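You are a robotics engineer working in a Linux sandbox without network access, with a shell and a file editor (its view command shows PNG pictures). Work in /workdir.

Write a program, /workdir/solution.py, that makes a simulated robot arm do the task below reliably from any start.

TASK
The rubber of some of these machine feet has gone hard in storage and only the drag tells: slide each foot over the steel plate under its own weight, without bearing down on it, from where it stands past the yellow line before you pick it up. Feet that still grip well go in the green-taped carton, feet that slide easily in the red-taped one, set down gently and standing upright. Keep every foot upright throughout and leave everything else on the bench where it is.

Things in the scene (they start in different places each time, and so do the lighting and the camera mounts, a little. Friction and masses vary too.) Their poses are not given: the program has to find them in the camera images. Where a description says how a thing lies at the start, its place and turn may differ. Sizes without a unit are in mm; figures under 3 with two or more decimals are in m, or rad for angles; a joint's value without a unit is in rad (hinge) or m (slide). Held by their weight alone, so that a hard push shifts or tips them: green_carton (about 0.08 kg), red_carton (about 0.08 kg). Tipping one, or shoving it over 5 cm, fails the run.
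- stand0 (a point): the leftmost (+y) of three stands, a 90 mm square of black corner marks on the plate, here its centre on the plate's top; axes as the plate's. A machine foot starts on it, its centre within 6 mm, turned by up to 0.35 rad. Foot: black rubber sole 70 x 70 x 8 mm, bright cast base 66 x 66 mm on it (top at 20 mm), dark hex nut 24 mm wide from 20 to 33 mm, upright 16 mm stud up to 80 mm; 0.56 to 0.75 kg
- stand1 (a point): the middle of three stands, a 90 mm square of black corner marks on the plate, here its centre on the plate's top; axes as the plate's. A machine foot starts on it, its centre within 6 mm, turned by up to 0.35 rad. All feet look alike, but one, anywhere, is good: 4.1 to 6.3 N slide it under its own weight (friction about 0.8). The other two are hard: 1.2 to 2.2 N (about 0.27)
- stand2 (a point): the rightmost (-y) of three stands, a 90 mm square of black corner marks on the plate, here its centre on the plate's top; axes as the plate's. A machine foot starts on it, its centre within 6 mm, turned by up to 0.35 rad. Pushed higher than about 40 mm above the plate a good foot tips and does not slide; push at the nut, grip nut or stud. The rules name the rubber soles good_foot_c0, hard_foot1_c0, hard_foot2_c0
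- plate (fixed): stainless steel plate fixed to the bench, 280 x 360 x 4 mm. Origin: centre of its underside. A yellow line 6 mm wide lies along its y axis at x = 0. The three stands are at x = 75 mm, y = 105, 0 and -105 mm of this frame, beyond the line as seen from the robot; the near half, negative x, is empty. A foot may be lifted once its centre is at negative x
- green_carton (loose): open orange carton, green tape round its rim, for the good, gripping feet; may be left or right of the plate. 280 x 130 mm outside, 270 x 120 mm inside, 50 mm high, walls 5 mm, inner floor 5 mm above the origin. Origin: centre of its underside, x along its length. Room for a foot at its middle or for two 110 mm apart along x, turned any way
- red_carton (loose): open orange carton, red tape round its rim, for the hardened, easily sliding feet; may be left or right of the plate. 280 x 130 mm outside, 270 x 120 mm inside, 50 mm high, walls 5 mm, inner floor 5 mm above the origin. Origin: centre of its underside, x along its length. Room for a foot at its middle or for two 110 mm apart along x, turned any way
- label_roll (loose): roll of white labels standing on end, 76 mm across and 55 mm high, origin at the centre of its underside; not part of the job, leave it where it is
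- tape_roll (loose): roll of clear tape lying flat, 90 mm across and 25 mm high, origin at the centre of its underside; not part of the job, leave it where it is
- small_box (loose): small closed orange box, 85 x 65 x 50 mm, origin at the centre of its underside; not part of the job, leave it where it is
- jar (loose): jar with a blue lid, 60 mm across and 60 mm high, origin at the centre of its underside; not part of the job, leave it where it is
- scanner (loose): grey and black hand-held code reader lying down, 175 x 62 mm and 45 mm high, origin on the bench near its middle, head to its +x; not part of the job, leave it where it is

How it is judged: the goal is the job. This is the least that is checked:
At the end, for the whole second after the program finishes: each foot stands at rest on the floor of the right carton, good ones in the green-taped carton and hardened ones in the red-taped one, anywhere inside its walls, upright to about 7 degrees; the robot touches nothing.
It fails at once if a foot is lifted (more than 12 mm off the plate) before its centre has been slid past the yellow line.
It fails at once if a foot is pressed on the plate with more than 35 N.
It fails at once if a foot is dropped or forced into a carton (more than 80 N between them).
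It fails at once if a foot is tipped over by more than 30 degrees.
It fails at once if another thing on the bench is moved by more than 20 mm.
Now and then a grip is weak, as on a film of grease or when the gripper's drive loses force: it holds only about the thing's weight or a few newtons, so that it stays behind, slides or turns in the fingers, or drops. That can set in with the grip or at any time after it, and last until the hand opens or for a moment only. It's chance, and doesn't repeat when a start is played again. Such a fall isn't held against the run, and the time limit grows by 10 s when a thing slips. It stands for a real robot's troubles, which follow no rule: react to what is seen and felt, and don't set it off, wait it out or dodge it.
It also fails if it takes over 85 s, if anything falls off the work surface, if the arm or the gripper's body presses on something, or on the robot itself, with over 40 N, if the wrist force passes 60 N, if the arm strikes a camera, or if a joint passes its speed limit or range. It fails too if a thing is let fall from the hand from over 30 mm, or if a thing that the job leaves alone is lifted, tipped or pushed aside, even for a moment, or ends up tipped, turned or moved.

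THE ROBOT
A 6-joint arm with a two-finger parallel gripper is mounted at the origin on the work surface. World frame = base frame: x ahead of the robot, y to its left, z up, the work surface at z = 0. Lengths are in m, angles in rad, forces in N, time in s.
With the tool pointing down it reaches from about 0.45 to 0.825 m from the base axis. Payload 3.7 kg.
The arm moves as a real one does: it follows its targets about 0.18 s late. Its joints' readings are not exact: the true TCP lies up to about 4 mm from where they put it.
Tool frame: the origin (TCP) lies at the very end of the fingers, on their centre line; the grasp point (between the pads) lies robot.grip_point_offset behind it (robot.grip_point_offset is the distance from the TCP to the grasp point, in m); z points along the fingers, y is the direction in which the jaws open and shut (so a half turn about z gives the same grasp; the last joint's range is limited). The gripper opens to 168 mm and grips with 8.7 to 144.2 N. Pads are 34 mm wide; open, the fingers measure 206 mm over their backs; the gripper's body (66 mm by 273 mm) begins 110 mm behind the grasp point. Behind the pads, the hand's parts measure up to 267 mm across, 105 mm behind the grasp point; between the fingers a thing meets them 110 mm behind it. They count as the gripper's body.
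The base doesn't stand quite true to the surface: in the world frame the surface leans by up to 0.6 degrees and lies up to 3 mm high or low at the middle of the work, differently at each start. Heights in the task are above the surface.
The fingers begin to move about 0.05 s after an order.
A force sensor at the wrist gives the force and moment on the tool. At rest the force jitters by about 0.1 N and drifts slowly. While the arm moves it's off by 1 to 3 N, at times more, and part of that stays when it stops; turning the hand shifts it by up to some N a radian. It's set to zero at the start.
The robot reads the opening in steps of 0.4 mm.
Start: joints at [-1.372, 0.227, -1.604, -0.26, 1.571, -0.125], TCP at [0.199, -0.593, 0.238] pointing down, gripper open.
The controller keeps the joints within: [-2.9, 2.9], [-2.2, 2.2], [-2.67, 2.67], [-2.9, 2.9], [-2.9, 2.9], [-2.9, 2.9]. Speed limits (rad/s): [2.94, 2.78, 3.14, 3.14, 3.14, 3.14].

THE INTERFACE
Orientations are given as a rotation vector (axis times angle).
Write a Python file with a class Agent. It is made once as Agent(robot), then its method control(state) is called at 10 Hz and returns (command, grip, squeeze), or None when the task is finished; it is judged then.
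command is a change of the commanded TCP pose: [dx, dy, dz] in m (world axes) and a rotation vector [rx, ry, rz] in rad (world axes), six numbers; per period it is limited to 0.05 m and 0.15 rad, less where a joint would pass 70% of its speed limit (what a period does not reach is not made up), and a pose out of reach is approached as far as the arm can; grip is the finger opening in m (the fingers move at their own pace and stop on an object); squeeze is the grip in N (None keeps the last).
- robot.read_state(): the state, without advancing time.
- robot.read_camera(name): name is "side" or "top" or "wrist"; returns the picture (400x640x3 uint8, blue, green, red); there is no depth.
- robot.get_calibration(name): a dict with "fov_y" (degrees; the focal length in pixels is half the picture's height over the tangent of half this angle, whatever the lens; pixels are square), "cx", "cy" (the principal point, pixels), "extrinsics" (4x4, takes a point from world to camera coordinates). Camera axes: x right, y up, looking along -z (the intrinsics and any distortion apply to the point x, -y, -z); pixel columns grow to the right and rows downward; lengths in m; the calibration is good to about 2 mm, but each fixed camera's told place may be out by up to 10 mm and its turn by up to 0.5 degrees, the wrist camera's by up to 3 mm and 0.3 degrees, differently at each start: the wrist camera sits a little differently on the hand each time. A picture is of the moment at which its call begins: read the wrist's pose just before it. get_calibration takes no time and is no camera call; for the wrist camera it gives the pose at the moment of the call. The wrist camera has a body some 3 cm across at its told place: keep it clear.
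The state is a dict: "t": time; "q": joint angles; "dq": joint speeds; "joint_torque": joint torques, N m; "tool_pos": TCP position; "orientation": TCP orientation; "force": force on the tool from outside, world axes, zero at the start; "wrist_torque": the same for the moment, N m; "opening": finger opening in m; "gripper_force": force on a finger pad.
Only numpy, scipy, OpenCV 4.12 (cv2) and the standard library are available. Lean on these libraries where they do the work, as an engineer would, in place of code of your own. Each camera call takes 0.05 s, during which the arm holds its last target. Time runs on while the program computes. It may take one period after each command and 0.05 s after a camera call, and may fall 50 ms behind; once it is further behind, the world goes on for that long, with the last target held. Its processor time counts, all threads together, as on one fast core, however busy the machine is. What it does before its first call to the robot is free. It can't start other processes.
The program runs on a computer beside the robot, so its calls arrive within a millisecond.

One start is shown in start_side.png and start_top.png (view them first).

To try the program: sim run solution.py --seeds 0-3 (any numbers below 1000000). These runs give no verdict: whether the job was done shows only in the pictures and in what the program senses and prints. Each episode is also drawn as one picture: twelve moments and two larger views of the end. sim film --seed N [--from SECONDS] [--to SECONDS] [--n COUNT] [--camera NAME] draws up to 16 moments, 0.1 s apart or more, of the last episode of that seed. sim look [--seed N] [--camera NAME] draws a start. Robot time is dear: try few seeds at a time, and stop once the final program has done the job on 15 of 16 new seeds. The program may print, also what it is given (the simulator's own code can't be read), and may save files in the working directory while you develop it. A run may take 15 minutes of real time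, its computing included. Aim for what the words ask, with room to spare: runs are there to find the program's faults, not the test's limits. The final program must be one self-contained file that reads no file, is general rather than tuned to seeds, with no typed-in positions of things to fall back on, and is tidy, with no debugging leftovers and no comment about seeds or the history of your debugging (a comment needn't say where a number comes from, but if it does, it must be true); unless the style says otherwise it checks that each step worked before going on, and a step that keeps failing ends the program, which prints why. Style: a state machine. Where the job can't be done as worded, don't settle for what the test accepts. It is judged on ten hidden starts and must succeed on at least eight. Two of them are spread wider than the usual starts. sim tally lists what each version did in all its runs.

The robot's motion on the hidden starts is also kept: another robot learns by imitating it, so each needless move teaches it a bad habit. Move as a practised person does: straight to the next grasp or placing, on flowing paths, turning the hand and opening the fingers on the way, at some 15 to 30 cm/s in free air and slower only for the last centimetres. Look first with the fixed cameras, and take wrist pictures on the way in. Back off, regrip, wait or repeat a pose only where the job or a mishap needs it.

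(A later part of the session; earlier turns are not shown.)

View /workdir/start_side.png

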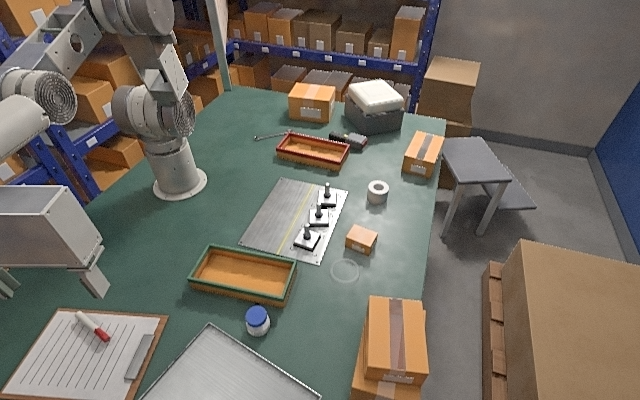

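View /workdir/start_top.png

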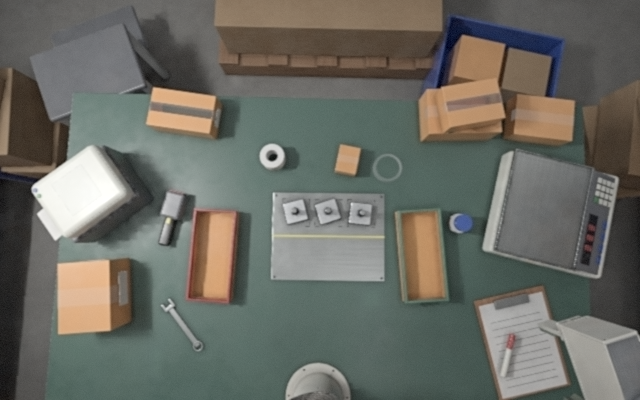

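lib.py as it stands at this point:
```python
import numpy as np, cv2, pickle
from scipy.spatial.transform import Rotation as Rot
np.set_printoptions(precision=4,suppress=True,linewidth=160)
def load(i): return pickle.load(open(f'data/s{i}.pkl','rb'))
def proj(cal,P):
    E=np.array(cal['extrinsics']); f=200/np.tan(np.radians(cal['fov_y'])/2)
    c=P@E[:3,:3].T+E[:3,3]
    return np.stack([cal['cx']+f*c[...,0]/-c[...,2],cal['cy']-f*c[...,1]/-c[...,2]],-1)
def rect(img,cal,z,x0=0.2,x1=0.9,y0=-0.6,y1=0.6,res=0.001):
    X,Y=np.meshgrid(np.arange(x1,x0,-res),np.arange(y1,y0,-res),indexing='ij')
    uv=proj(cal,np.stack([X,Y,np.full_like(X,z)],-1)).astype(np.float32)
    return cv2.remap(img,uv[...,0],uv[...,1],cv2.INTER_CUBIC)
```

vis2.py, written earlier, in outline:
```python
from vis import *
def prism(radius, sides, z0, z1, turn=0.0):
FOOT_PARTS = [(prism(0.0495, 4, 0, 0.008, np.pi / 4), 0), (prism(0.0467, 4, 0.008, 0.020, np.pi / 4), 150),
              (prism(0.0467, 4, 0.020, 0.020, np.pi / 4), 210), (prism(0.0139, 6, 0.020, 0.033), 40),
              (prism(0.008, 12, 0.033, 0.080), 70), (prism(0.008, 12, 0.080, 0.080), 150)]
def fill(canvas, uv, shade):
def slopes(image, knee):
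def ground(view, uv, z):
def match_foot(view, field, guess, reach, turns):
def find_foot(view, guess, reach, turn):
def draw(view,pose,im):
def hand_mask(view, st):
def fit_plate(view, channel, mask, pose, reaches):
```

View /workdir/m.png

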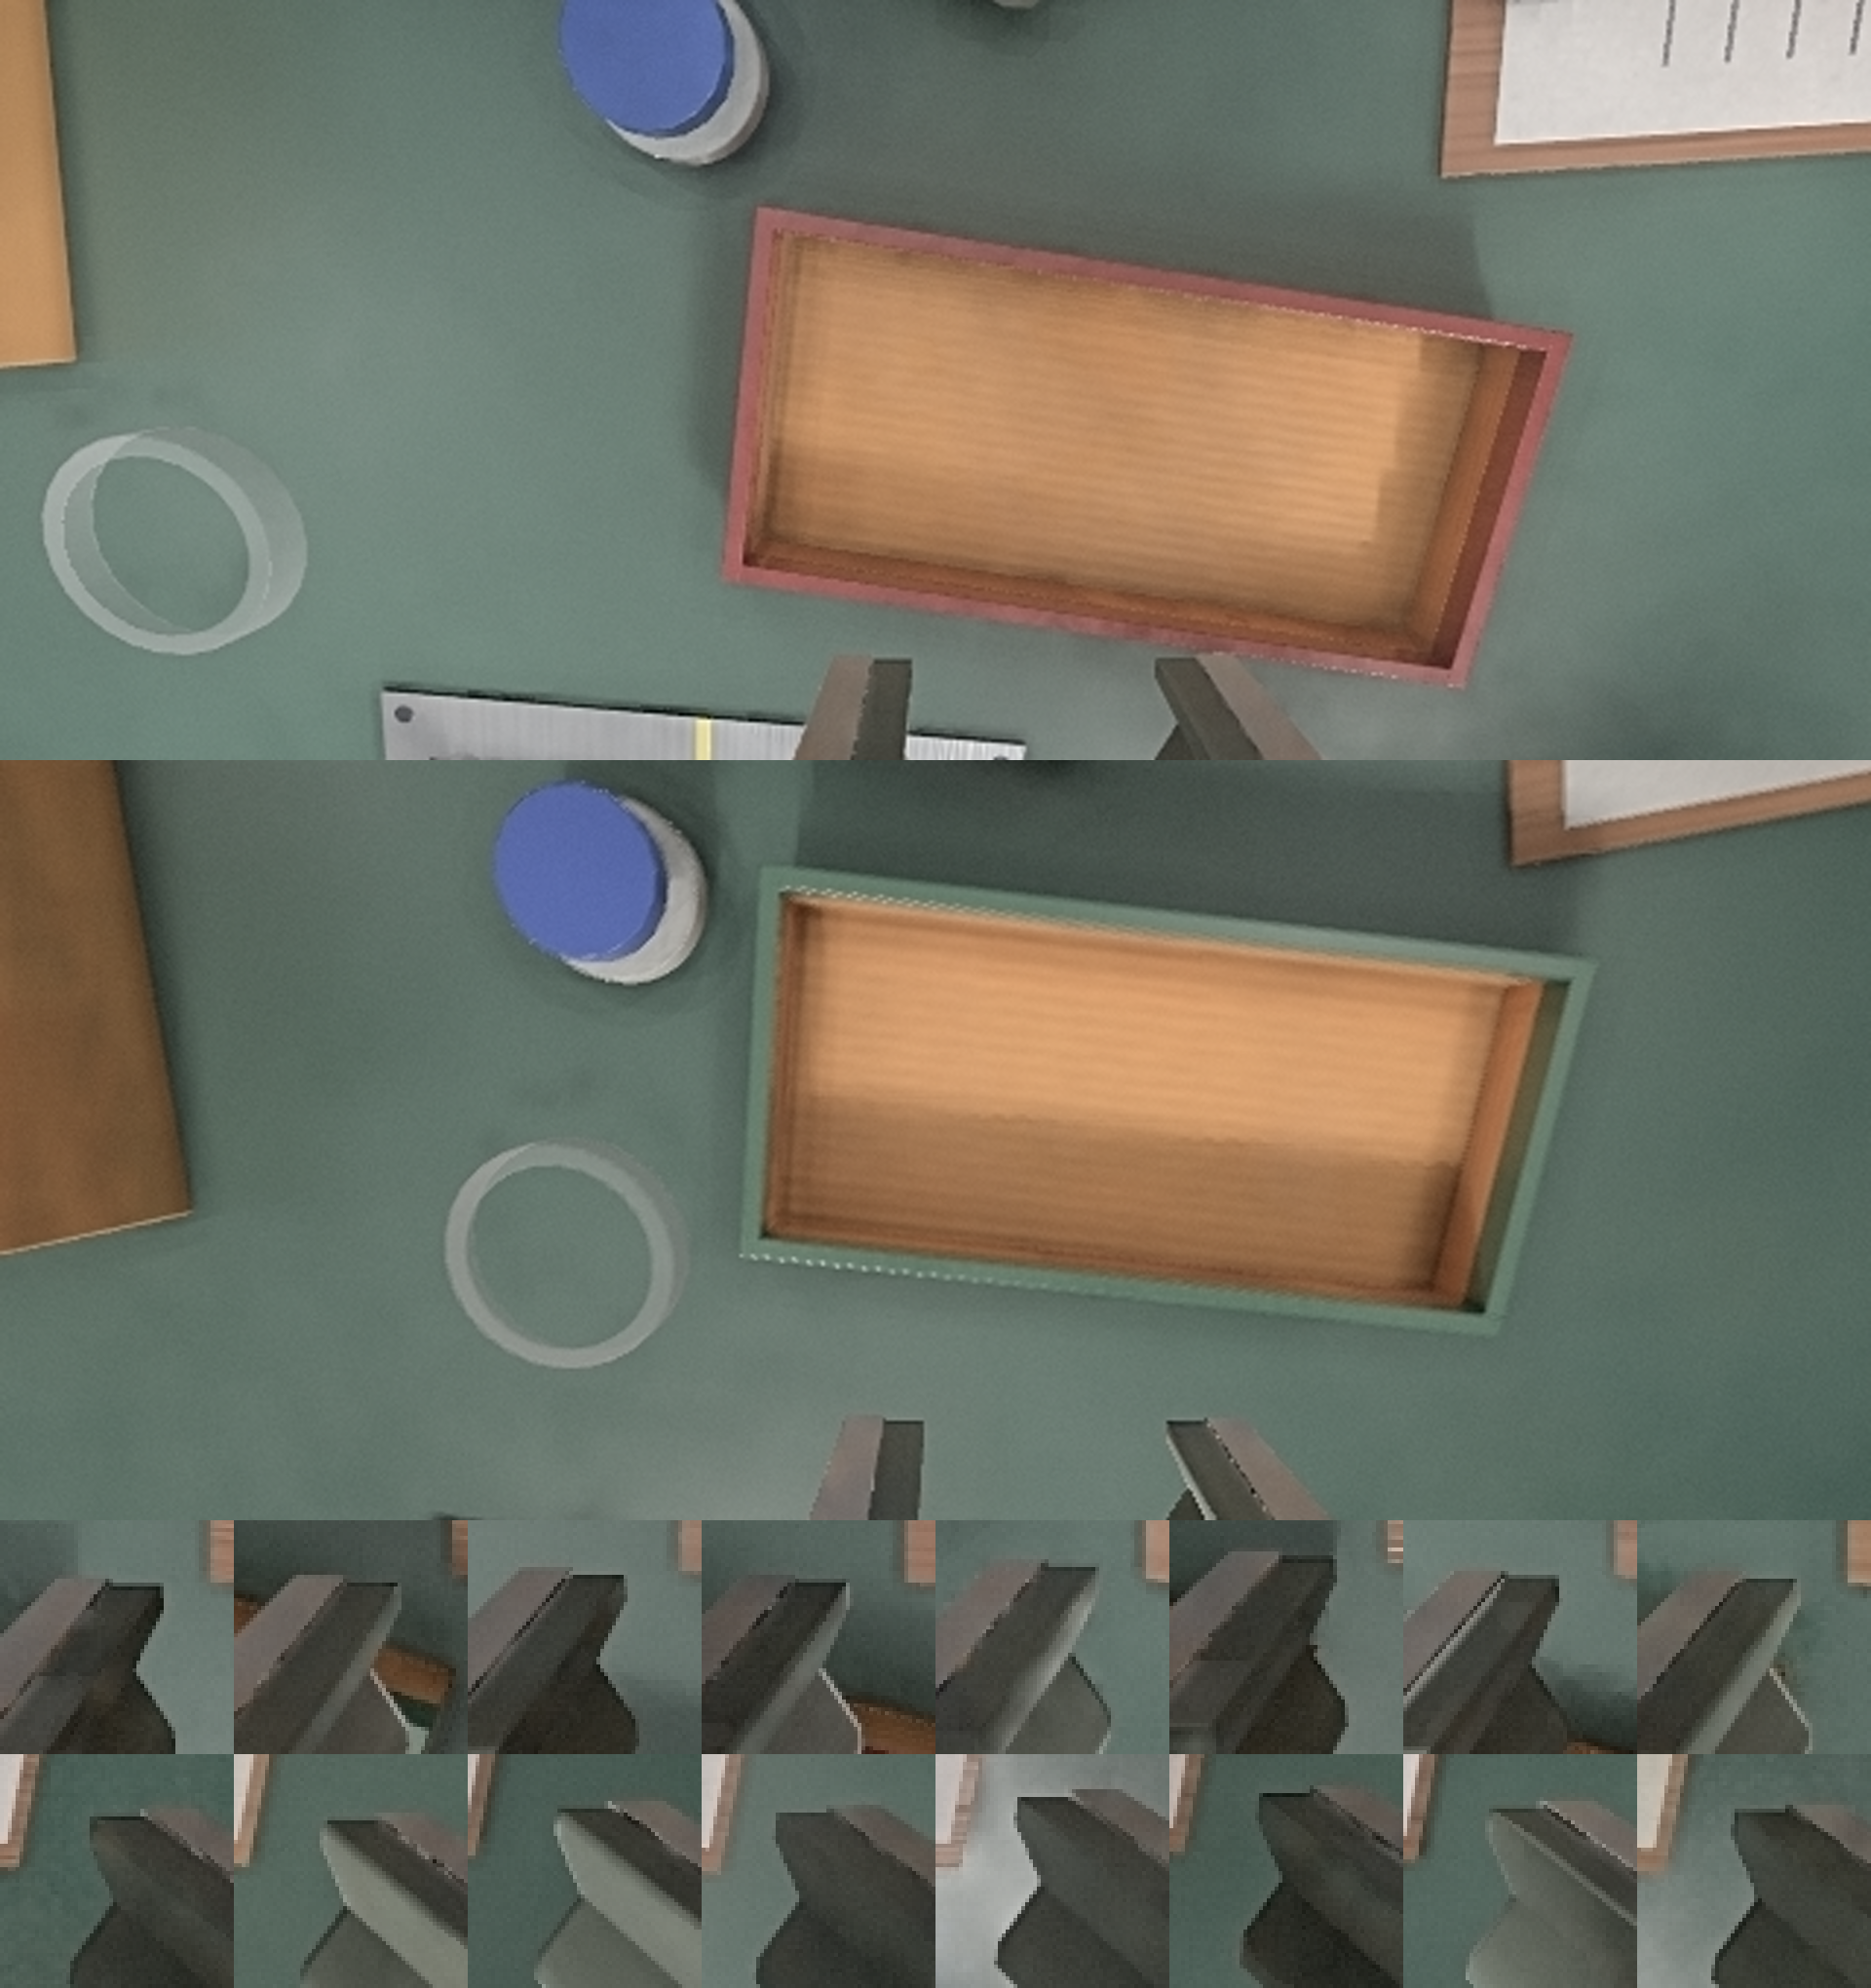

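```bash
cd /workdir; cat > t1.py <<'E'
from lib import *
from vis2 import *
import glob
def model(pose,eye,depth,proud):
    pts,nrm=outline(0.27-2*proud,0.12-2*proud,0.05+proud,24)
    e=rot_z(-pose[3])@(eye-pose[:3])
    inside=((e-pts)*nrm).sum(1)<0
    pts[inside,2]=0.05-depth
    return pts,nrm
for f in sorted(glob.glob('data/p1_*')):
    d=pickle.load(open(f,'rb')); v=View(*d['top'])
    c=[c for s,c in search_rectangles(v,v.yellow,(0.27,0.12),0.05,2) if c[1]<0][0]; c[2]=0
    obs=[]
    for k,e in enumerate([e for e in d['log'] if 'pic' in e][:5]):
        v=View(*e['pic']); m=hand_mask(v,e); pose=c.copy()
        for reach in (25,8,3):
            pts,nrm=model(pose,v.eye,0.018,0.001); P=place(pose,pts)
            hit,n2,st=find_edges(v,v.yellow,P,nrm@rot_z(pose[3]).T,reach); uv=v.project(P)
            ok=(np.abs(uv-[320,200])<[316-reach,196-reach]).all(1)&(v.pick(m,hit[None])[0]==0)&(v.pick(m,uv[None])[0]==0)
            pr=pose.copy()
            r=least_squares(lambda p: np.r_[((v.project(place(p,pts[ok]))-hit[ok])*n2[ok]).sum(1),(p-pr)/.05],pose,loss='cauchy',f_scale=reach/4,x_scale=[.001,.001,.001,.01]); pose=r.x
        print(k,pose,ok.sum(),np.mean(np.abs(r.fun)<1).round(2)); obs.append((v,hit,n2,ok))
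    def res(p): return np.concatenate([((v.project(place(p[:4],model(pose,v.eye,p[4],p[5])[0][ok]))-hit[ok])*n2[ok]).sum(1) for v,hit,n2,ok in obs])
    r=least_squares(res,np.r_[pose,0.018,0.001],loss='cauchy',f_scale=.5,x_scale=.001); print(r.x,np.median(np.abs(r.fun)))
E
python3 t1.py
```

```text
0 [ 0.4756 -0.3608  0.0063  0.0311] 63 0.73
1 [ 0.4756 -0.3601  0.0061  0.0297] 88 0.75
2 [ 0.4748 -0.3591  0.0072  0.0254] 91 0.77
3 [ 0.4743 -0.3562  0.0077  0.0284] 96 0.87
4 [ 0.474  -0.3583  0.0095  0.025 ] 83 0.87
[ 0.4746 -0.3583 -0.0011  0.0267  0.0101  0.0004] 0.39557915155954515
0 [ 0.3904 -0.3701  0.0393  0.0466] 56 0.9
1 [ 0.3986 -0.3621  0.0182  0.0509] 74 0.77
2 [ 0.3985 -0.3589  0.0183  0.0475] 89 0.95
3 [ 0.3991 -0.3593  0.0192  0.0483] 96 0.9
4 [ 0.4003 -0.3593  0.0059  0.0555] 58 0.81
[ 0.3986 -0.3591 -0.0027  0.0484 -0.003   0.0009] 0.35138819523105524
0 [ 0.4307 -0.3989  0.0112 -0.0311] 78 0.76
1 [ 0.4308 -0.3814  0.0117 -0.0288] 83 0.93
2 [ 0.4305 -0.3814  0.0113 -0.0292] 96 0.79
3 [ 0.4304 -0.382   0.0118 -0.0271] 68 1.0
4 [ 0.4315 -0.3821  0.0005 -0.0287] 35 0.95
[ 0.431  -0.3815 -0.0041 -0.0291  0.0004  0.0017] 0.261713066420345
```

```bash
cd /workdir; python3 - <<'E'
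from lib import *
from vis2 import *
import glob
rows=[]
for f in sorted(glob.glob('data/p1_*')):
    d=pickle.load(open(f,'rb'))
    v=View(*[e['pic'] for e in d['log'] if 'pic' in e][2])
    g=lambda a,k,o=128: cv2.cvtColor(np.clip(o+a*k,0,255).astype(np.uint8),cv2.COLOR_GRAY2BGR)
    x0=60 if not rows else 220
    rows.append(cv2.resize(np.hstack([a[40:250,x0:x0+340] for a in (g(v.red,600,100),g(v.yellow,1200,40),g(v.red+v.yellow,500,60))]),None,fx=1.9,fy=1.9))
cv2.imwrite('m.png',np.vstack(rows))
E
```

View /workdir/m.png

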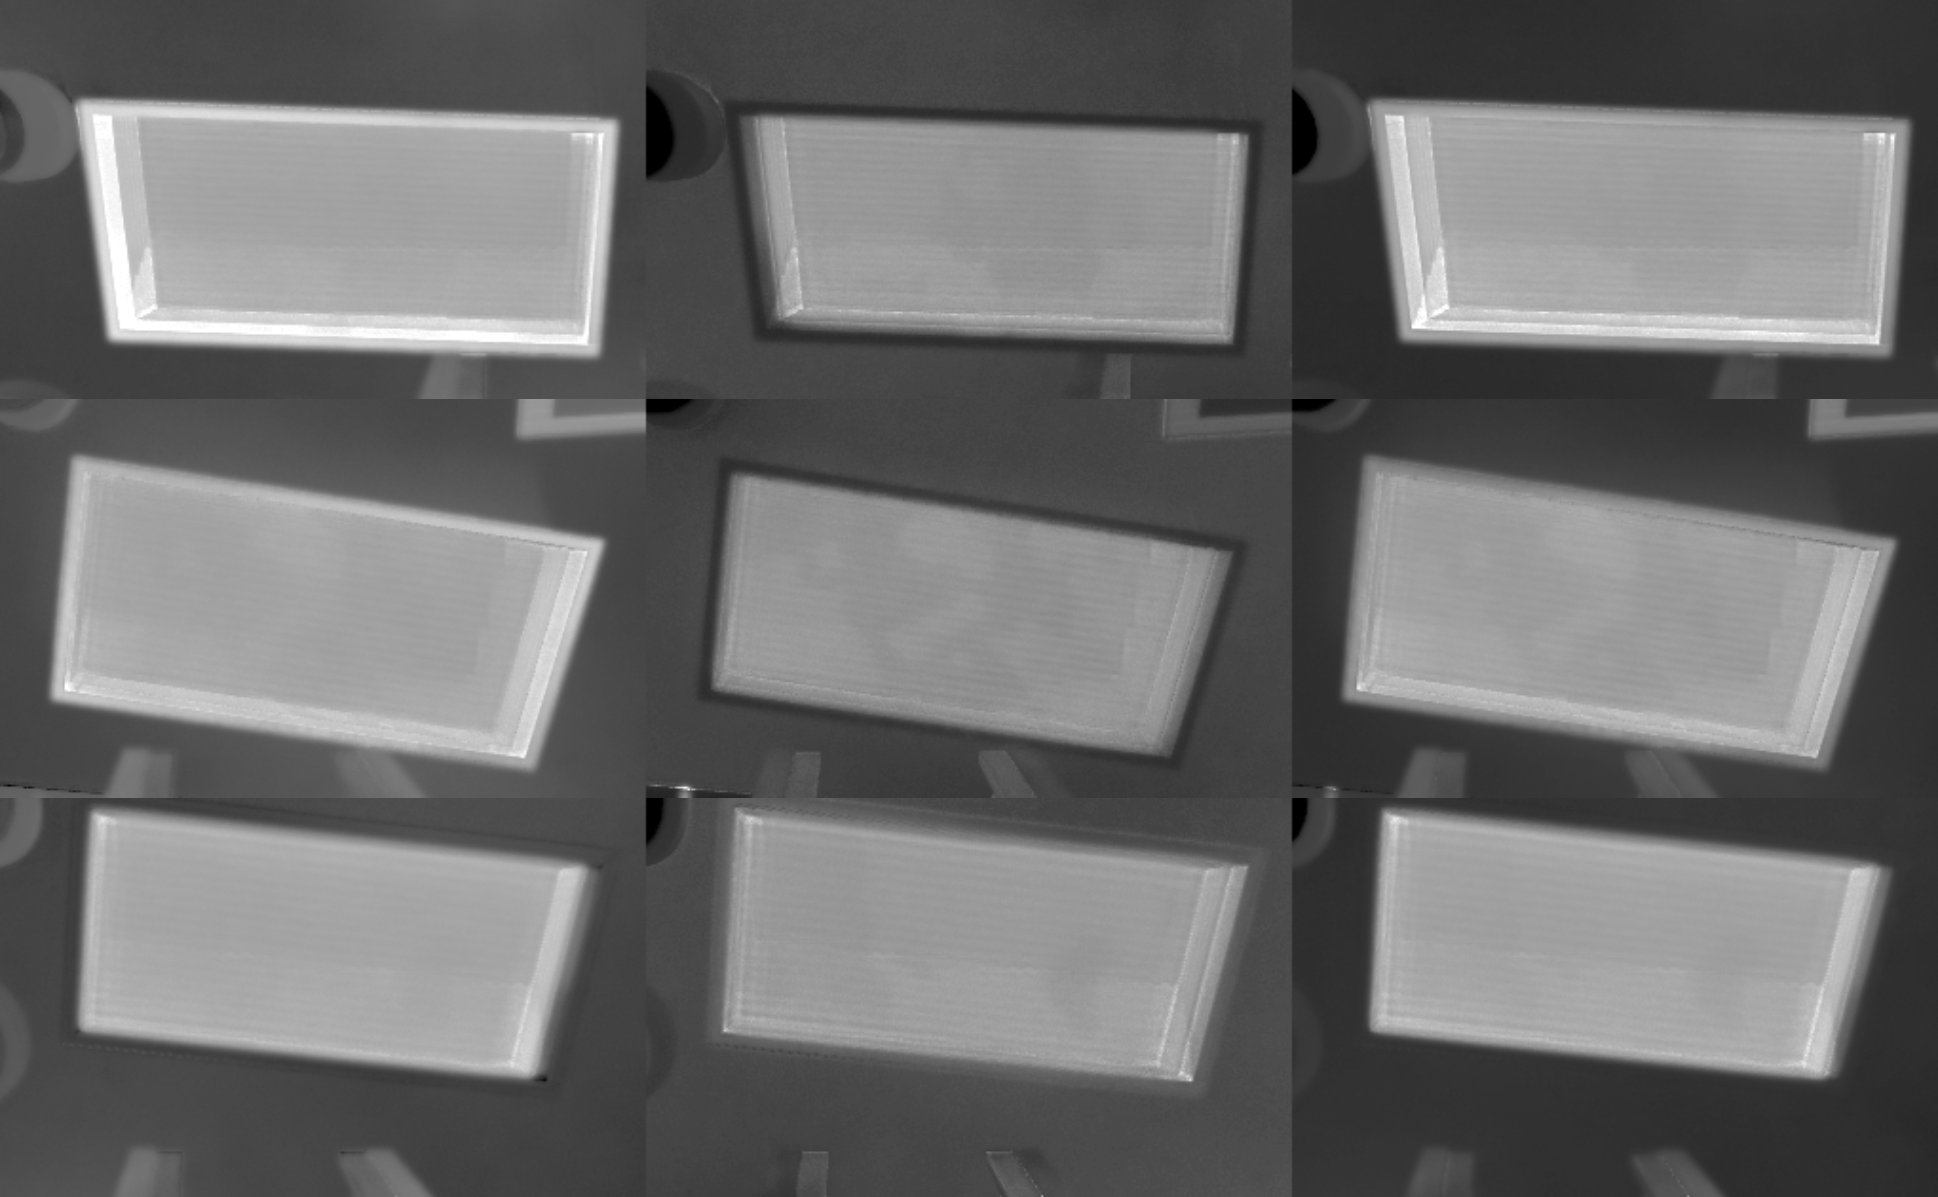

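```bash
cd /workdir; cat > t1.py <<'E'
from lib import *
from vis2 import *
import glob
def fe(v,ch,P,N,reach):
    a=find_edges(v,ch,P,N,reach); b=find_edges(v,-ch,P,N,reach)
    return np.where((a[2]>b[2])[:,None],a[0],b[0]),a[1],0
pts,nrm=outline(0.269,0.119,0.0505,24)
for f in sorted(glob.glob('data/p1_*')):
    d=pickle.load(open(f,'rb')); v=View(*d['top'])
    c=[c for s,c in search_rectangles(v,v.yellow,(0.27,0.12),0.05,2) if c[1]<0][0]; c[2]=0
    for k,e in enumerate([e for e in d['log'] if 'pic' in e][:5]):
        v=View(*e['pic']); m=hand_mask(v,e); pose=c.copy(); out=''
        Y=np.minimum(v.yellow,0.08); G=v.image.astype(np.float32).sum(2)
        for reach,ch,fn in ((25,Y,find_edges),(8,Y,find_edges),(3,Y,find_edges),(2,G,fe)):
            P=place(pose,pts)
            hit,n2,st=fn(v,ch,P,nrm@rot_z(pose[3]).T,reach); uv=v.project(P)
            ok=(np.abs(uv-[320,200])<[316-reach,196-reach]).all(1)&(v.pick(m,hit[None])[0]==0)&(v.pick(m,uv[None])[0]==0)
            pr=pose.copy()
            r=least_squares(lambda p: np.r_[((v.project(place(p,pts[ok]))-hit[ok])*n2[ok]).sum(1),(p-pr)/.05],pose,loss='cauchy',f_scale=reach/4,x_scale=[.001,.001,.001,.01]); pose=r.x
            if reach<4: out+=f'{pose} {ok.sum()} {np.mean(np.abs(r.fun)<1).round(2)}  '
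        print(k,out)
E
python3 t1.py
```

```text
0 [ 0.4776 -0.354  -0.0159  0.0244] 60 0.97  [ 0.4884 -0.3464 -0.035   0.0279] 62 0.94  
1 [ 0.4759 -0.3565 -0.0137  0.0283] 87 0.82  [ 0.4752 -0.3549 -0.0164  0.0268] 88 0.82  
2 [ 0.4751 -0.3581 -0.0126  0.0248] 91 0.8  [ 0.4743 -0.3575 -0.0155  0.028 ] 91 0.8  
3 [ 0.4746 -0.3564 -0.0119  0.0299] 96 0.85  [ 0.4736 -0.3558 -0.0137  0.0275] 96 0.81  
4 [ 0.4765 -0.3591 -0.0032  0.0273] 80 0.87  [ 0.4765 -0.3589 -0.0023  0.0269] 80 0.99  
0 [ 0.3974 -0.3594  0.0012  0.0483] 57 0.9  [ 0.3985 -0.3572 -0.0014  0.0473] 57 1.0  
1 [ 0.3983 -0.359  -0.0016  0.0484] 73 0.92  [ 0.3984 -0.3581 -0.0011  0.0485] 73 0.99  
2 [ 0.3981 -0.3586 -0.0018  0.0471] 89 0.96  [ 0.3986 -0.3593 -0.0003  0.0517] 89 0.87  
3 [ 0.3985 -0.3593 -0.0009  0.0476] 96 0.93  [ 0.3983 -0.3603 -0.001   0.0525] 96 0.75  
4 [ 0.3995 -0.3602  0.0027  0.0496] 45 0.98  [ 0.3987 -0.361  -0.0001  0.0462] 48 0.88  
0 [ 0.4309 -0.3956 -0.0079 -0.0317] 78 0.79  [ 0.4312 -0.3929 -0.0086 -0.0313] 78 0.73  
1 [ 0.4309 -0.3808 -0.0076 -0.0274] 82 0.93  [ 0.4308 -0.3812 -0.0074 -0.0334] 82 0.95  
2 [ 0.4305 -0.3813 -0.0077 -0.0288] 96 0.95  [ 0.4302 -0.381  -0.0081 -0.0351] 96 0.86  
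3 [ 0.4303 -0.3822 -0.0073 -0.0288] 68 1.0  [ 0.43   -0.382  -0.0076 -0.0258] 69 0.95  
4 [ 0.4311 -0.3823  0.0001 -0.0313] 33 1.0  [ 0.4308 -0.3819  0.0001 -0.0319] 33 0.86
```

```bash
cd /workdir; cat > solution.py <<'E'
"""Sort three machine feet by their drag on a steel plate.

For each foot the open hand comes down round the nut, one finger tows the foot
past the yellow line while the wrist sensor reads the drag, the fingers close,
and the foot is carried to its carton and set down by touch.

A pose is an array (x, y, z, yaw) in the world frame.  The hand's yaw is the
direction in which its jaws open.
"""
from collections import deque
from dataclasses import dataclass
from enum import Enum, auto

import cv2
import numpy as np
from scipy.optimize import least_squares
from scipy.spatial.transform import Rotation

# Things, in m.
PLATE_SIZE, PLATE_TOP = (0.280, 0.360), 0.004
STANDS = [(0.075, y, 0.0) for y in (0.105, 0.0, -0.105)]
CARTON_INSIDE, CARTON_RIM, CARTON_FLOOR = (0.270, 0.120), 0.050, 0.005
SLOT_SPACING = 0.110
NUT_RADIUS = 0.014

# Arm and hand.
PERIOD = 0.1
HAND_DOWN = np.array([[0.0, -1.0, 0.0], [-1.0, 0.0, 0.0], [0.0, 0.0, -1.0]])
UPRIGHT_REACH = 0.395
LEAN_ARM = 0.30
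SENSOR_TO_TIP = 0.23
OPENING = 0.054
SQUEEZE = 45.0

# Heights of the fingertips above a foot's sole, in m.
NUT_LEVEL = 0.0255
STUD_CLEAR = 0.100
TRAVEL_LEVEL = 0.135

# Speeds, in m/s and rad/s.
FAST, CARRY, NEAR, SLOW, TOW, TOUCH = 0.27, 0.22, 0.14, 0.06, 0.07, 0.014
TURN_SPEED = 0.8

PAST_LINE = -0.025
RUN_UP = 0.014
GOOD_DRAG = 3.1


# ---------------------------------------------------------------- geometry

def rot_z(angle):
    return Rotation.from_rotvec([0.0, 0.0, angle]).as_matrix()


def to_world(pose, points):
    return np.asarray(points, float) @ rot_z(pose[3]).T + pose[:3]


def to_local(pose, points):
    return (np.asarray(points, float) - pose[:3]) @ rot_z(pose[3])


def raised(pose, height):
    return pose + [0.0, 0.0, height, 0.0]


def flat_distance(a, b):
    return float(np.linalg.norm(a[:2] - b[:2]))


def prism(radius, sides, bottom, top, turn=0.0):
    angles = turn + np.arange(sides) * 2 * np.pi / sides
    return np.array([(radius * np.cos(a), radius * np.sin(a), z) for z in (bottom, top) for a in angles])


def outline(size, height, count=32):
    """Points along the +x, +y, -x and -y sides of a rectangle, and their outward normals."""
    along = np.linspace(-0.45, 0.45, count)
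    points, normals = [], []
    for sign in (1, -1):
        points += [(sign * size[0] / 2, k * size[1], height) for k in along]
        points += [(k * size[0], sign * size[1] / 2, height) for k in along]
        normals += [(sign, 0.0, 0.0)] * count + [(0.0, sign, 0.0)] * count
    return np.array(points), np.array(normals)


# ------------------------------------------------------------------ vision

# Sole, base, base top, nut, stud and stud top with their shades of grey, in drawing order.
FOOT_PARTS = [(prism(0.0495, 4, 0.000, 0.008, np.pi / 4), 0),
              (prism(0.0467, 4, 0.008, 0.020, np.pi / 4), 150),
              (prism(0.0467, 4, 0.020, 0.020, np.pi / 4), 210),
              (prism(NUT_RADIUS, 6, 0.020, 0.033), 40),
              (prism(0.008, 12, 0.033, 0.080), 70),
              (prism(0.008, 12, 0.080, 0.080), 150)]


def fill_hull(canvas, pixels, shade):
    hull = cv2.convexHull(np.round(pixels * 16).astype(np.int32))
    cv2.fillConvexPoly(canvas, hull, shade, cv2.LINE_8, 4)


def pick(channel, pixels):
    pixels = pixels.astype(np.float32)
    return cv2.remap(channel, pixels[..., 0], pixels[..., 1], cv2.INTER_LINEAR)


def edge_directions(image, knee):
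    """The gradient, levelled off to unit length where it is steeper than `knee`."""
    image = cv2.GaussianBlur(image.astype(np.float32), (0, 0), 0.8)
    slope = np.dstack([cv2.Sobel(image, cv2.CV_32F, 1, 0), cv2.Sobel(image, cv2.CV_32F, 0, 1)]) / 8
    return slope / np.sqrt(slope[..., :1] ** 2 + slope[..., 1:] ** 2 + knee ** 2)


class View:
    """One picture, its calibration, and colour channels that shadows hardly change."""

    def __init__(self, image, calibration):
        extrinsics = np.array(calibration["extrinsics"], float)
        self.rotation = extrinsics[:3, :3]
        self.eye = -self.rotation.T @ extrinsics[:3, 3]
        self.focal = image.shape[0] / 2 / np.tan(np.radians(calibration["fov_y"]) / 2)
        self.centre = np.array([calibration["cx"], calibration["cy"]])
        blue, green, red = cv2.split(image.astype(np.float32) + 8)
        self.bright = blue + green + red
        self.red = (red - green) / self.bright
        self.yellow = (green - blue) / self.bright
        self.free = np.ones_like(self.bright)

    def project(self, points):
        seen = (points - self.eye) @ self.rotation.T
        return self.centre + self.focal * seen[..., :2] * [1, -1] / -seen[..., 2:]

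    def point_at(self, pixel, height):
        ray = np.append((pixel - self.centre) * [1, -1] / self.focal, -1) @ self.rotation
        return self.eye + ray * (height - self.eye[2]) / ray[2]

    def hide(self, points):
        """Leave the convex body with these corners out of all fits."""
        fill_hull(self.free, self.project(points), 0)

    def hide_hand(self, state):
        gap = state["opening"] / 2
        finger = np.array([(x, gap + y, z) for x in (-0.020, 0.020)
                           for y, z in ((-0.003, 0.003), (0.022, 0.003), (-0.003, -0.12), (0.035, -0.12))])
        body = np.array([(x, y, z) for x in (-0.036, 0.036) for y in (-0.14, 0.14) for z in (-0.118, -0.16)])
        for part in (finger, finger * [1, -1, 1], body):
            self.hide(state["tool_pos"] + Rotation.from_rotvec(state["orientation"]).apply(part))


def search_rectangles(view, channel, size, height, count):
    """Poses of the rectangles on the bench within whose four sides `channel` rises most."""
    step = 0.005
    xs, ys = np.meshgrid(np.arange(-0.4, 0.4, step), np.arange(-0.75, 0.75, step), indexing="ij")
    grid = np.dstack([xs, ys, np.zeros_like(xs)])
    nx, ny = (round(length / step / 2) for length in size)
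    middle = view.point_at(view.centre, height)
    peaks = []
    for yaw in np.linspace(-0.6, 0.6, 25):
        points = to_world(np.append(middle, yaw), grid)
        flat = pick(channel, view.project(points))
        fall_x = cv2.blur(np.roll(flat, 2, 0) - np.roll(flat, -2, 0), (2 * ny - 3, 1))
        fall_y = cv2.blur(np.roll(flat, 2, 1) - np.roll(flat, -2, 1), (1, 2 * nx - 3))
        sides = np.array([np.roll(fall_x, -nx, 0), -np.roll(fall_x, nx, 0),
                          np.roll(fall_y, -ny, 1), -np.roll(fall_y, ny, 1)])
        score = 3 * sides.min(0) + sides.mean(0)
        for _ in range(count):
            i, j = np.unravel_index(score.argmax(), score.shape)
            peaks.append((score[i, j], np.append(points[i, j], yaw)))
            score[max(i - nx, 0):i + nx, max(j - ny, 0):j + ny] = -np.inf
    found = []
    for _, pose in sorted(peaks, key=lambda peak: -peak[0]):
        if all(flat_distance(pose, other) > min(size) for other in found):
            found.append(pose)
    return found[:count]


def find_edges(view, channel, points, normals, reach):
    """Where `channel` falls most steeply along each normal, within `reach` pixels of each point."""
    pixels = view.project(points)
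    along = view.project(points + 0.001 * np.cross(normals, [0, 0, 1])) - pixels
    along /= np.linalg.norm(along, axis=1, keepdims=True)
    across = along[:, ::-1] * [1, -1]
    across *= np.sign(((view.project(points + 0.001 * normals) - pixels) * across).sum(1, keepdims=True))
    offsets = np.arange(-reach, reach + 0.1, 0.25)
    lines = pixels[:, None] + offsets[:, None] * across[:, None]
    smooth = cv2.GaussianBlur(channel, (0, 0), 0.8)
    fall = pick(smooth, lines - 0.75 * across[:, None]) - pick(smooth, lines + 0.75 * across[:, None])
    edges = pixels + offsets[fall.argmax(1), None] * across
    usable = pick(view.free, lines).min(1) > 0.99
    return edges, across, usable


def fit_outline(view, model, guess, passes, slack):
    """Fit a rectangle's pose to the picture in `passes` of (channel, reach in pixels).

    `slack` says how far each coordinate may be expected to lie from `guess`.  Returns the
    pose and, for each side, the share of its length that was seen where the pose puts it.
    """
    points, normals = model
    pose = guess
    for channel, reach in passes:
        edges, across, usable = find_edges(view, channel, to_world(pose, points), normals @ rot_z(pose[3]).T, reach)

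        def misfit(trial):
            return ((view.project(to_world(trial, points)) - edges) * across).sum(1) * usable

        pose = least_squares(lambda trial: np.append(misfit(trial), (trial - guess) / slack), pose,
                             loss="soft_l1", f_scale=0.3, x_scale=[1, 1, 1, 10], max_nfev=15).x
    return pose, (usable & (np.abs(misfit(pose)) < 1.5)).reshape(4, -1).mean(1)


def fit_plate(view, guess, reach, rise):
    passes = [(view.red, reach), (view.red, 4), (view.bright, 2.5)]
    return fit_outline(view, outline(PLATE_SIZE, 0.0), guess, passes, np.array([0.02, 0.02, rise, 0.05]))


def fit_carton(view, guess, reach):
    inside = np.minimum(view.yellow, 0.08)
    return fit_outline(view, outline(CARTON_INSIDE, CARTON_RIM), guess, [(inside, reach), (inside, 4)],
                       np.array([0.01, 0.01, 1e-5, 0.02]))


def match_foot(view, field, guess, reach, turns):
    """Slide drawings of an upright foot, turned by `turns`, over the edge directions `field`."""
    base_top = guess[:3] + [0.0, 0.0, 0.020]
    pixel = view.project(base_top)
    scale = view.focal / np.linalg.norm(view.eye - base_top)
    half, margin = int(0.06 * scale), int(reach * scale) + 1
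    size, corner = 2 * half + 1, np.round(pixel) - half
    shift = np.column_stack([np.eye(2), margin - corner])
    window = cv2.warpAffine(field, shift, (size + 2 * margin,) * 2)
    best = (-np.inf, guess)
    for turn in turns:
        pose = guess + [0.0, 0.0, 0.0, turn]
        canvas = np.full((3 * size, 3 * size), 170, np.uint8)
        for points, shade in FOOT_PARTS:
            fill_hull(canvas, 3 * (view.project(to_world(pose, points)) - corner) + 1, shade)
        drawing = edge_directions(cv2.resize(canvas, (size, size), interpolation=cv2.INTER_AREA), 25)
        _, peak, _, at = cv2.minMaxLoc(cv2.matchTemplate(window, drawing, cv2.TM_CCORR))
        score = peak / np.hypot(drawing[..., 0], drawing[..., 1]).sum()
        if score > best[0]:
            pose[:2] = view.point_at(pixel + at - margin, base_top[2])[:2]
            best = (score, pose)
    return best


def find_foot(view, guess, reach, turn):
    """The pose of the upright foot within `reach` and `turn` of `guess`, or None."""
    field = edge_directions(np.log(view.bright), 0.06) * view.free[..., None]
    _, pose = match_foot(view, field, guess, reach, np.arange(-turn, turn + 0.01, 0.1))
    score, pose = match_foot(view, field, pose, 0.004, np.linspace(-0.06, 0.06, 5))
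    print("foot score", round(score, 2), pose - guess)
    return pose if score > 0.42 else None


def survey(view):
    """The plate, the cartons by colour and the feet in the top picture, or None."""
    plates = search_rectangles(view, -np.abs(view.red), PLATE_SIZE, PLATE_TOP, 3)
    plate, seen = max((fit_plate(view, guess, 5, 0.01) for guess in plates), key=lambda fit: fit[1].mean())
    if seen.mean() < 0.7:
        return None
    cartons = {}
    for guess in search_rectangles(view, view.yellow, CARTON_INSIDE, CARTON_RIM, 4):
        carton, seen = fit_carton(view, raised(guess, plate[2] - PLATE_TOP - CARTON_RIM), 4)
        rim, _ = outline(np.add(CARTON_INSIDE, 0.008), CARTON_RIM)
        redness = pick(view.red, view.project(to_world(carton, rim))[None]).mean()
        if seen.mean() > 0.7 and abs(to_local(plate, carton[:3])[0]) < 0.3:
            cartons.setdefault("red" if redness > 0.04 else "green", carton)
    feet = [find_foot(view, np.append(to_world(plate, stand), plate[3]), 0.010, 0.4) for stand in STANDS]
    if len(cartons) < 2 or any(foot is None for foot in feet):
        return None
    return plate, cartons, feet


# ------------------------------------------------------------------ motion

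def hand_orientation(pose):
    """Fingers down; near the base, where the elbow runs out of range, they lean in towards it."""
    radius = np.hypot(pose[0], pose[1])
    lean = max(UPRIGHT_REACH - radius, 0.0) / LEAN_ARM
    axis = np.array([-pose[1], pose[0], 0.0]) / radius
    return Rotation.from_rotvec(lean * axis) * Rotation.from_matrix(rot_z(pose[3]) @ HAND_DOWN)


def hand_pose(state):
    jaws = -Rotation.from_rotvec(state["orientation"]).as_matrix()[:, 1]
    return np.append(state["tool_pos"], np.arctan2(jaws[1], jaws[0]))


class Mover:
    """A leader runs along straight legs, and the hand is sent to a running mean of its track.

    The mean rounds the corners and ramps the speed, and legs can be replaced at any time.
    """

    WEIGHTS = (1, 2, 2, 2, 1)

    def __init__(self, state):
        self.target = hand_pose(state)
        self.orientation = Rotation.from_rotvec(state["orientation"])
        self.halt(self.target)

    def halt(self, pose):
        self.leader, self.legs = pose, []
        self.track = deque([pose] * len(self.WEIGHTS), len(self.WEIGHTS))

    def go(self, *legs):
        """Follow these (pose, speed) legs from where the leader is now."""
        self.legs = list(legs)

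    def step(self):
        time = PERIOD
        while self.legs and time > 0:
            goal, speed = self.legs[0]
            gap = goal - self.leader
            needed = max(np.linalg.norm(gap[:3]) / speed, abs(gap[3]) / TURN_SPEED)
            self.leader = self.leader + gap * time / needed if needed > time else self.legs.pop(0)[0]
            time -= needed
        self.track.append(self.leader)
        target = np.average(self.track, axis=0, weights=self.WEIGHTS)
        orientation = hand_orientation(target)
        command = np.append((target - self.target)[:3], (orientation * self.orientation.inv()).as_rotvec())
        self.target, self.orientation = target, orientation
        return command


# ----------------------------------------------------------- state machine

class State(Enum):
    SURVEY = auto()
    APPROACH = auto()
    DESCEND = auto()
    SLIDE = auto()
    GRIP = auto()
    CARRY = auto()
    SET_DOWN = auto()
    RELEASE = auto()
    DONE = auto()


@dataclass(eq=False)
class Foot:
    pose: np.ndarray
    colour: str = None
    placed: bool = False


class Agent:
    def __init__(self, robot):
        self.robot = robot
        self.sensed = robot.read_state()
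        self.mover = Mover(self.sensed)
        self.opening = self.sensed["opening"]
        self.state = State.SURVEY
        self.registered = False
        self.machine = self.run()

    def control(self, state):
        self.sensed = state
        next(self.machine, None)
        if self.state is State.DONE:
            return None
        return self.mover.step(), self.opening, SQUEEZE

    def run(self):
        while self.state is not State.DONE:
            self.state = yield from getattr(self, self.state.name.lower())()

    @property
    def hand(self):
        return hand_pose(self.sensed)

    def wrist_view(self):
        state, calibration = self.robot.read_state(), self.robot.get_calibration("wrist")
        view = View(self.robot.read_camera("wrist"), calibration)
        view.hide_hand(state)
        return view

    def survey(self):
        self.plate, self.cartons, feet = survey(View(self.robot.read_camera("top"), self.robot.get_calibration("top")))
        self.feet = [Foot(pose) for pose in feet]
        print(self.plate, self.cartons)
        return State.APPROACH
        yield

    def register(self, plate):
        things = [foot.pose for foot in self.feet if not foot.placed]
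        if not self.registered:
            things += list(self.cartons.values())
        for pose in things:
            pose[:] = np.append(to_world(plate, to_local(self.plate, pose[:3])), pose[3] + plate[3] - self.plate[3])
        self.plate, self.registered = plate, True

    def tow_pose(self, x):
        """Where the hand is when its far finger bears on the nut of a foot at plate coordinate x."""
        foot = self.foot.pose
        centre = to_world(self.plate, [x, to_local(self.plate, foot[:3])[1], NUT_LEVEL])
        return np.append(centre - (OPENING / 2 - NUT_RADIUS) * rot_z(foot[3])[:, 0], foot[3])

    def entry_pose(self):
        return self.tow_pose(to_local(self.plate, self.foot.pose[:3])[0] + RUN_UP)

    def approach(self):
        self.foot = min((foot for foot in self.feet if not foot.placed), key=lambda foot: flat_distance(foot.pose, self.hand))
        self.opening = OPENING
        gate = raised(self.entry_pose(), STUD_CLEAR - NUT_LEVEL)
        back = (self.mover.leader - gate) * [1, 1, 0, 0]
        before = raised(gate + back * 0.05 / np.linalg.norm(back), TRAVEL_LEVEL - STUD_CLEAR)
        self.mover.go(*self.mover.legs, (before, FAST), (gate, NEAR))
        while self.mover.legs:
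            yield
        while True:
            view = self.wrist_view()
            plate, seen = fit_plate(view, self.plate, 8 if self.registered else 28, 0.01)
            print("plate", plate - self.plate, seen, flat_distance(self.hand, gate))
            if min(seen[0], seen[2]) > 0.12 and (self.registered or seen[3] > 0.4):
                self.register(plate)
                pose = find_foot(view, self.foot.pose, 0.008, 0.1)
                if pose is not None:
                    self.foot.pose = pose
                    return State.DESCEND
            yield

    def descend(self):
        entry = self.entry_pose()
        self.mover.go((raised(entry, 0.065), NEAR), (raised(entry, 0.012), NEAR), (entry, SLOW))
        while self.mover.legs:
            yield
        return State.SLIDE

    def slide(self):
        self.mover.go((self.tow_pose(PAST_LINE + OPENING / 2 - NUT_RADIUS), TOW))
        baseline, moments = [], []
        start = self.entry_pose()
        while self.mover.legs or flat_distance(self.hand, self.mover.leader) > 0.004:
            travel = to_local(self.plate, start[:3])[0] - to_local(self.plate, self.hand[:3])[0]
            moment = to_local(self.plate * [0, 0, 0, 1], self.sensed["wrist_torque"])[1]
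            if travel < 0.001:
                baseline.append(moment)
            elif travel > RUN_UP + 0.015 and flat_distance(self.hand, self.mover.leader) > 0.012:
                moments.append(moment)
            yield
        drag = (np.median(baseline) - np.median(moments)) / SENSOR_TO_TIP
        print("drag", drag)
        self.foot.colour = "green" if drag > GOOD_DRAG else "red"
        return State.GRIP

    def grip(self):
        self.opening = 0.0
        for _ in range(6):
            yield
        return State.CARRY

    def carry(self):
        carton = self.cartons[self.foot.colour]
        others = [foot for foot in self.feet if foot.placed and foot.colour == self.foot.colour]
        x = 0.0 if self.foot.colour == "green" else SLOT_SPACING / 2 * (1 if others else -1)
        start = self.mover.leader
        slot = np.append(to_world(carton, [x, 0, CARTON_FLOOR + NUT_LEVEL]), carton[3])
        over = raised(slot, 0.062)
        side = np.sign(to_local(self.plate, slot[:3])[1])
        wall = np.append(to_world(self.plate, [PAST_LINE, side * 0.125, NUT_LEVEL + 0.062]), carton[3])
        self.mover.go((raised(start, 0.03), NEAR), (wall, CARRY), (over, CARRY))
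        while self.mover.legs:
            yield
        view = self.wrist_view()
        view.hide(to_world(raised(self.hand, -NUT_LEVEL), prism(0.055, 8, 0.0, 0.02)))
        fit, seen = fit_carton(view, carton, 12)
        print("carton", fit - carton, seen)
        self.slot = slot
        return State.SET_DOWN

    def set_down(self):
        slot = self.slot
        self.mover.go((raised(slot, 0.016), NEAR), (raised(slot, 0.008), 0.04), (raised(slot, -0.012), TOUCH))
        loads = []
        while self.hand[2] > slot[2] + 0.015:
            loads.append(self.sensed["force"][2])
            yield
        while self.sensed["force"][2] < np.median(loads) + 3.5:
            yield
        print("touch", self.hand - slot)
        self.mover.halt(np.r_[self.mover.target[:2], self.hand[2], self.mover.target[3]])
        return State.RELEASE

    def release(self):
        yield
        self.opening = OPENING
        while self.sensed["opening"] < 0.035:
            yield
        self.foot.placed = True
        self.mover.go((raised(self.mover.leader, TRAVEL_LEVEL - NUT_LEVEL - 0.01), CARRY))
        if not all(foot.placed for foot in self.feet):
            return State.APPROACH
        for _ in range(10):
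            yield
        return State.DONE
E
cat > wrap.py <<'E'

import pickle as _pk, time as _tm, builtins as _b
np.set_printoptions(precision=4,suppress=True,linewidth=160)
_Base=Agent
class _Rob:
    def __init__(s,r): s.r=r; s.pics=[]; s.grip_point_offset=r.grip_point_offset
    def read_state(s): return s.r.read_state()
    def get_calibration(s,n): return s.r.get_calibration(n)
    def read_camera(s,n):
        st=s.r.read_state(); c=s.r.get_calibration(n); im=s.r.read_camera(n); s.pics.append((n,im,c,st)); return im
class Agent(_Base):
    def __init__(s,robot):
        s._log=[]; s._r=_Rob(robot); s._name='data/r_%d.pkl'%(_tm.time()*1e6%1e11); print(s._name); super().__init__(s._r)
    def control(s,st):
        t=_tm.process_time()
        try: out=super().control(st)
        except Exception:
            import traceback; print(traceback.format_exc()); out=None
        s._log.append(dict(st,tag=s.state.name,cmd=s.mover.target.copy(),grip=s.opening,cpu=_tm.process_time()-t))
        if out is None or st['t']>80: _pk.dump(dict(log=s._log,pics=s._r.pics),open(s._name,'wb')); return None
        return out
E
cat > go.sh <<'E'
cat solution.py ${2:-/dev/null} wrap.py > dev.py; sim run dev.py --seeds $1 | tee last.txt
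E
cat > show.py <<'E'
from lib import *
import sys,re
def runfile(seed):
    t=open('last.txt').read(); return re.search(rf'seed {seed}: .*?(data/r_\d+.pkl)',t,re.S).group(1)
if __name__=='__main__':
    d=pickle.load(open(sys.argv[1] if 'pkl' in sys.argv[1] else runfile(sys.argv[1]),'rb')); a,b=map(float,sys.argv[2:4])
    f=lambda v,k,n:' '.join(f'{x*k:{n}}' for x in v)
    for e in d['log']:
        if a<=e['t']<=b: print(f"{e['t']:5.2f} {e['tag'][:8]:8} c",f(e['cmd'][:3],1e3,'6.1f'),'| p',f(e['tool_pos'],1e3,'6.1f'),'| F',f(e['force'],1,'5.1f'),'| M',f(e['wrist_torque'],1,'5.2f'),f"| {e['opening']*1e3:4.1f} {e['gripper_force']:5.2f} {e['cpu']*1e3:3.0f}")
E
sh go.sh 0-1
```

```text
seed 0: ran (30.84 s, 0.24 s of it while the program computed)
  peaks (forces smoothed over 0.04 s; joint_speed as a share of its limit): {'wrist_N': 16.31, 'joint_speed': 0.3}
  printed:
    data/r_13946133145.pkl
    foot score 0.73 [ 0.003  -0.0062  0.     -0.23  ]
    foot score 0.63 [0.     0.0031 0.     0.1   ]
    foot score 0.71 [ 0.0031  0.003   0.     -0.33  ]
    [ 0.4297 -0.0372  0.0079 -0.1222] {'red': array([ 0.4835, -0.3598,  0.0039,  0.0116]), 'green': array([ 0.4563,  0.3239,  0.0039, -0.0934])}
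    plate [-0.0093 -0.0011 -0.0037  0.0111] [0.0938 0.     0.6562 1.    ] 0.04359413954141833
    plate [-0.0094 -0.0013 -0.0037  0.0115] [0.1562 0.     0.7188 1.    ] 0.025115917000437048
    foot score 0.69 [ 0.   -0.    0.   -0.03]
    drag 5.68983459906146
    carton [ 0.0023 -0.0027  0.     -0.0155] [0.5   0.    0.375 0.5  ]
    touch [ 0.0006 -0.0002  0.004   0.    ]
    plate [ 0.001  -0.0014  0.0011 -0.0008] [0.625  0.7188 0.5    0.    ] 0.03640964886401413
    foot score 0.74 [-0.0003  0.0021  0.      0.    ]
    drag 1.5953471183665653
    carton [-0.0016  0.0031 -0.      0.0028] [0.     0.     0.8125 0.9375]
    touch [ 0.0004 -0.0009 -0.0005 -0.    ]
    plate [-0.0014  0.0013 -0.001   0.0012] [0.4688 0.     0.6562 1.    ] 0.03408897271116773
    foot score 0.65 [0.001  0.0011 0.     0.07  ]
    drag 1.3548325388719904
    carton [-0.0024  0.0023 -0.     -0.001 ] [0.5312 0.     0.0625 0.625 ]
    touch [ 0.0009 -0.0012 -0.0012 -0.    ]
seed 1: ran (29.87 s, 0.23 s of it while the program computed)
  peaks (forces smoothed over 0.04 s; joint_speed as a share of its limit): {'wrist_N': 17.51, 'joint_speed': 0.28}
  printed:
    data/r_13946133387.pkl
    foot score 0.69 [ 0.   -0.    0.    0.03]
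    foot score 0.66 [ 0.003  -0.0064  0.     -0.    ]
    foot score 0.71 [-0.0001 -0.0032  0.     -0.04  ]
    [ 0.5153 -0.0203 -0.0025  0.1088] {'red': array([ 0.3905, -0.3518, -0.0065,  0.0436]), 'green': array([ 0.3577,  0.2694, -0.0065, -0.0454])}
    plate [ 0.0076 -0.0108  0.0053  0.0012] [0.3438 0.     0.4375 1.    ] 0.045137600684285524
    foot score 0.55 [-0.0002  0.0031  0.     -0.03  ]
    drag 1.3145584215129633
    carton [-0.0001  0.0041 -0.      0.0022] [0.9688 0.375  1.     0.9688]
    touch [ 0.0003 -0.0008  0.0023  0.0001]
    plate [ 0.0001 -0.0002  0.      0.003 ] [0.5625 0.     0.6875 1.    ] 0.04398731311249829
    foot score 0.55 [-0.0013  0.0031  0.     -0.03  ]
    drag 1.6705362764739706
    carton [-0.0005  0.0028  0.      0.0024] [1.     0.5312 0.5    0.6875]
    touch [ 0.0007 -0.001   0.0012  0.    ]
    plate [0.0006 0.     0.0003 0.0002] [0.6562 0.     0.8438 0.    ] 0.03487531450579984
    foot score 0.59 [-0.0003  0.0021  0.      0.    ]
    drag 6.926632209341323
    carton [ 0.0012 -0.0027  0.     -0.007 ] [0.5312 0.     0.5    0.5312]
    touch [ 0.0005 -0.0004  0.0039  0.    ]
seed 0 drawn, picture: /workdir/pics/film_45_0.png
seed 1 drawn, picture: /workdir/pics/film_45_1.png
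2 run
```

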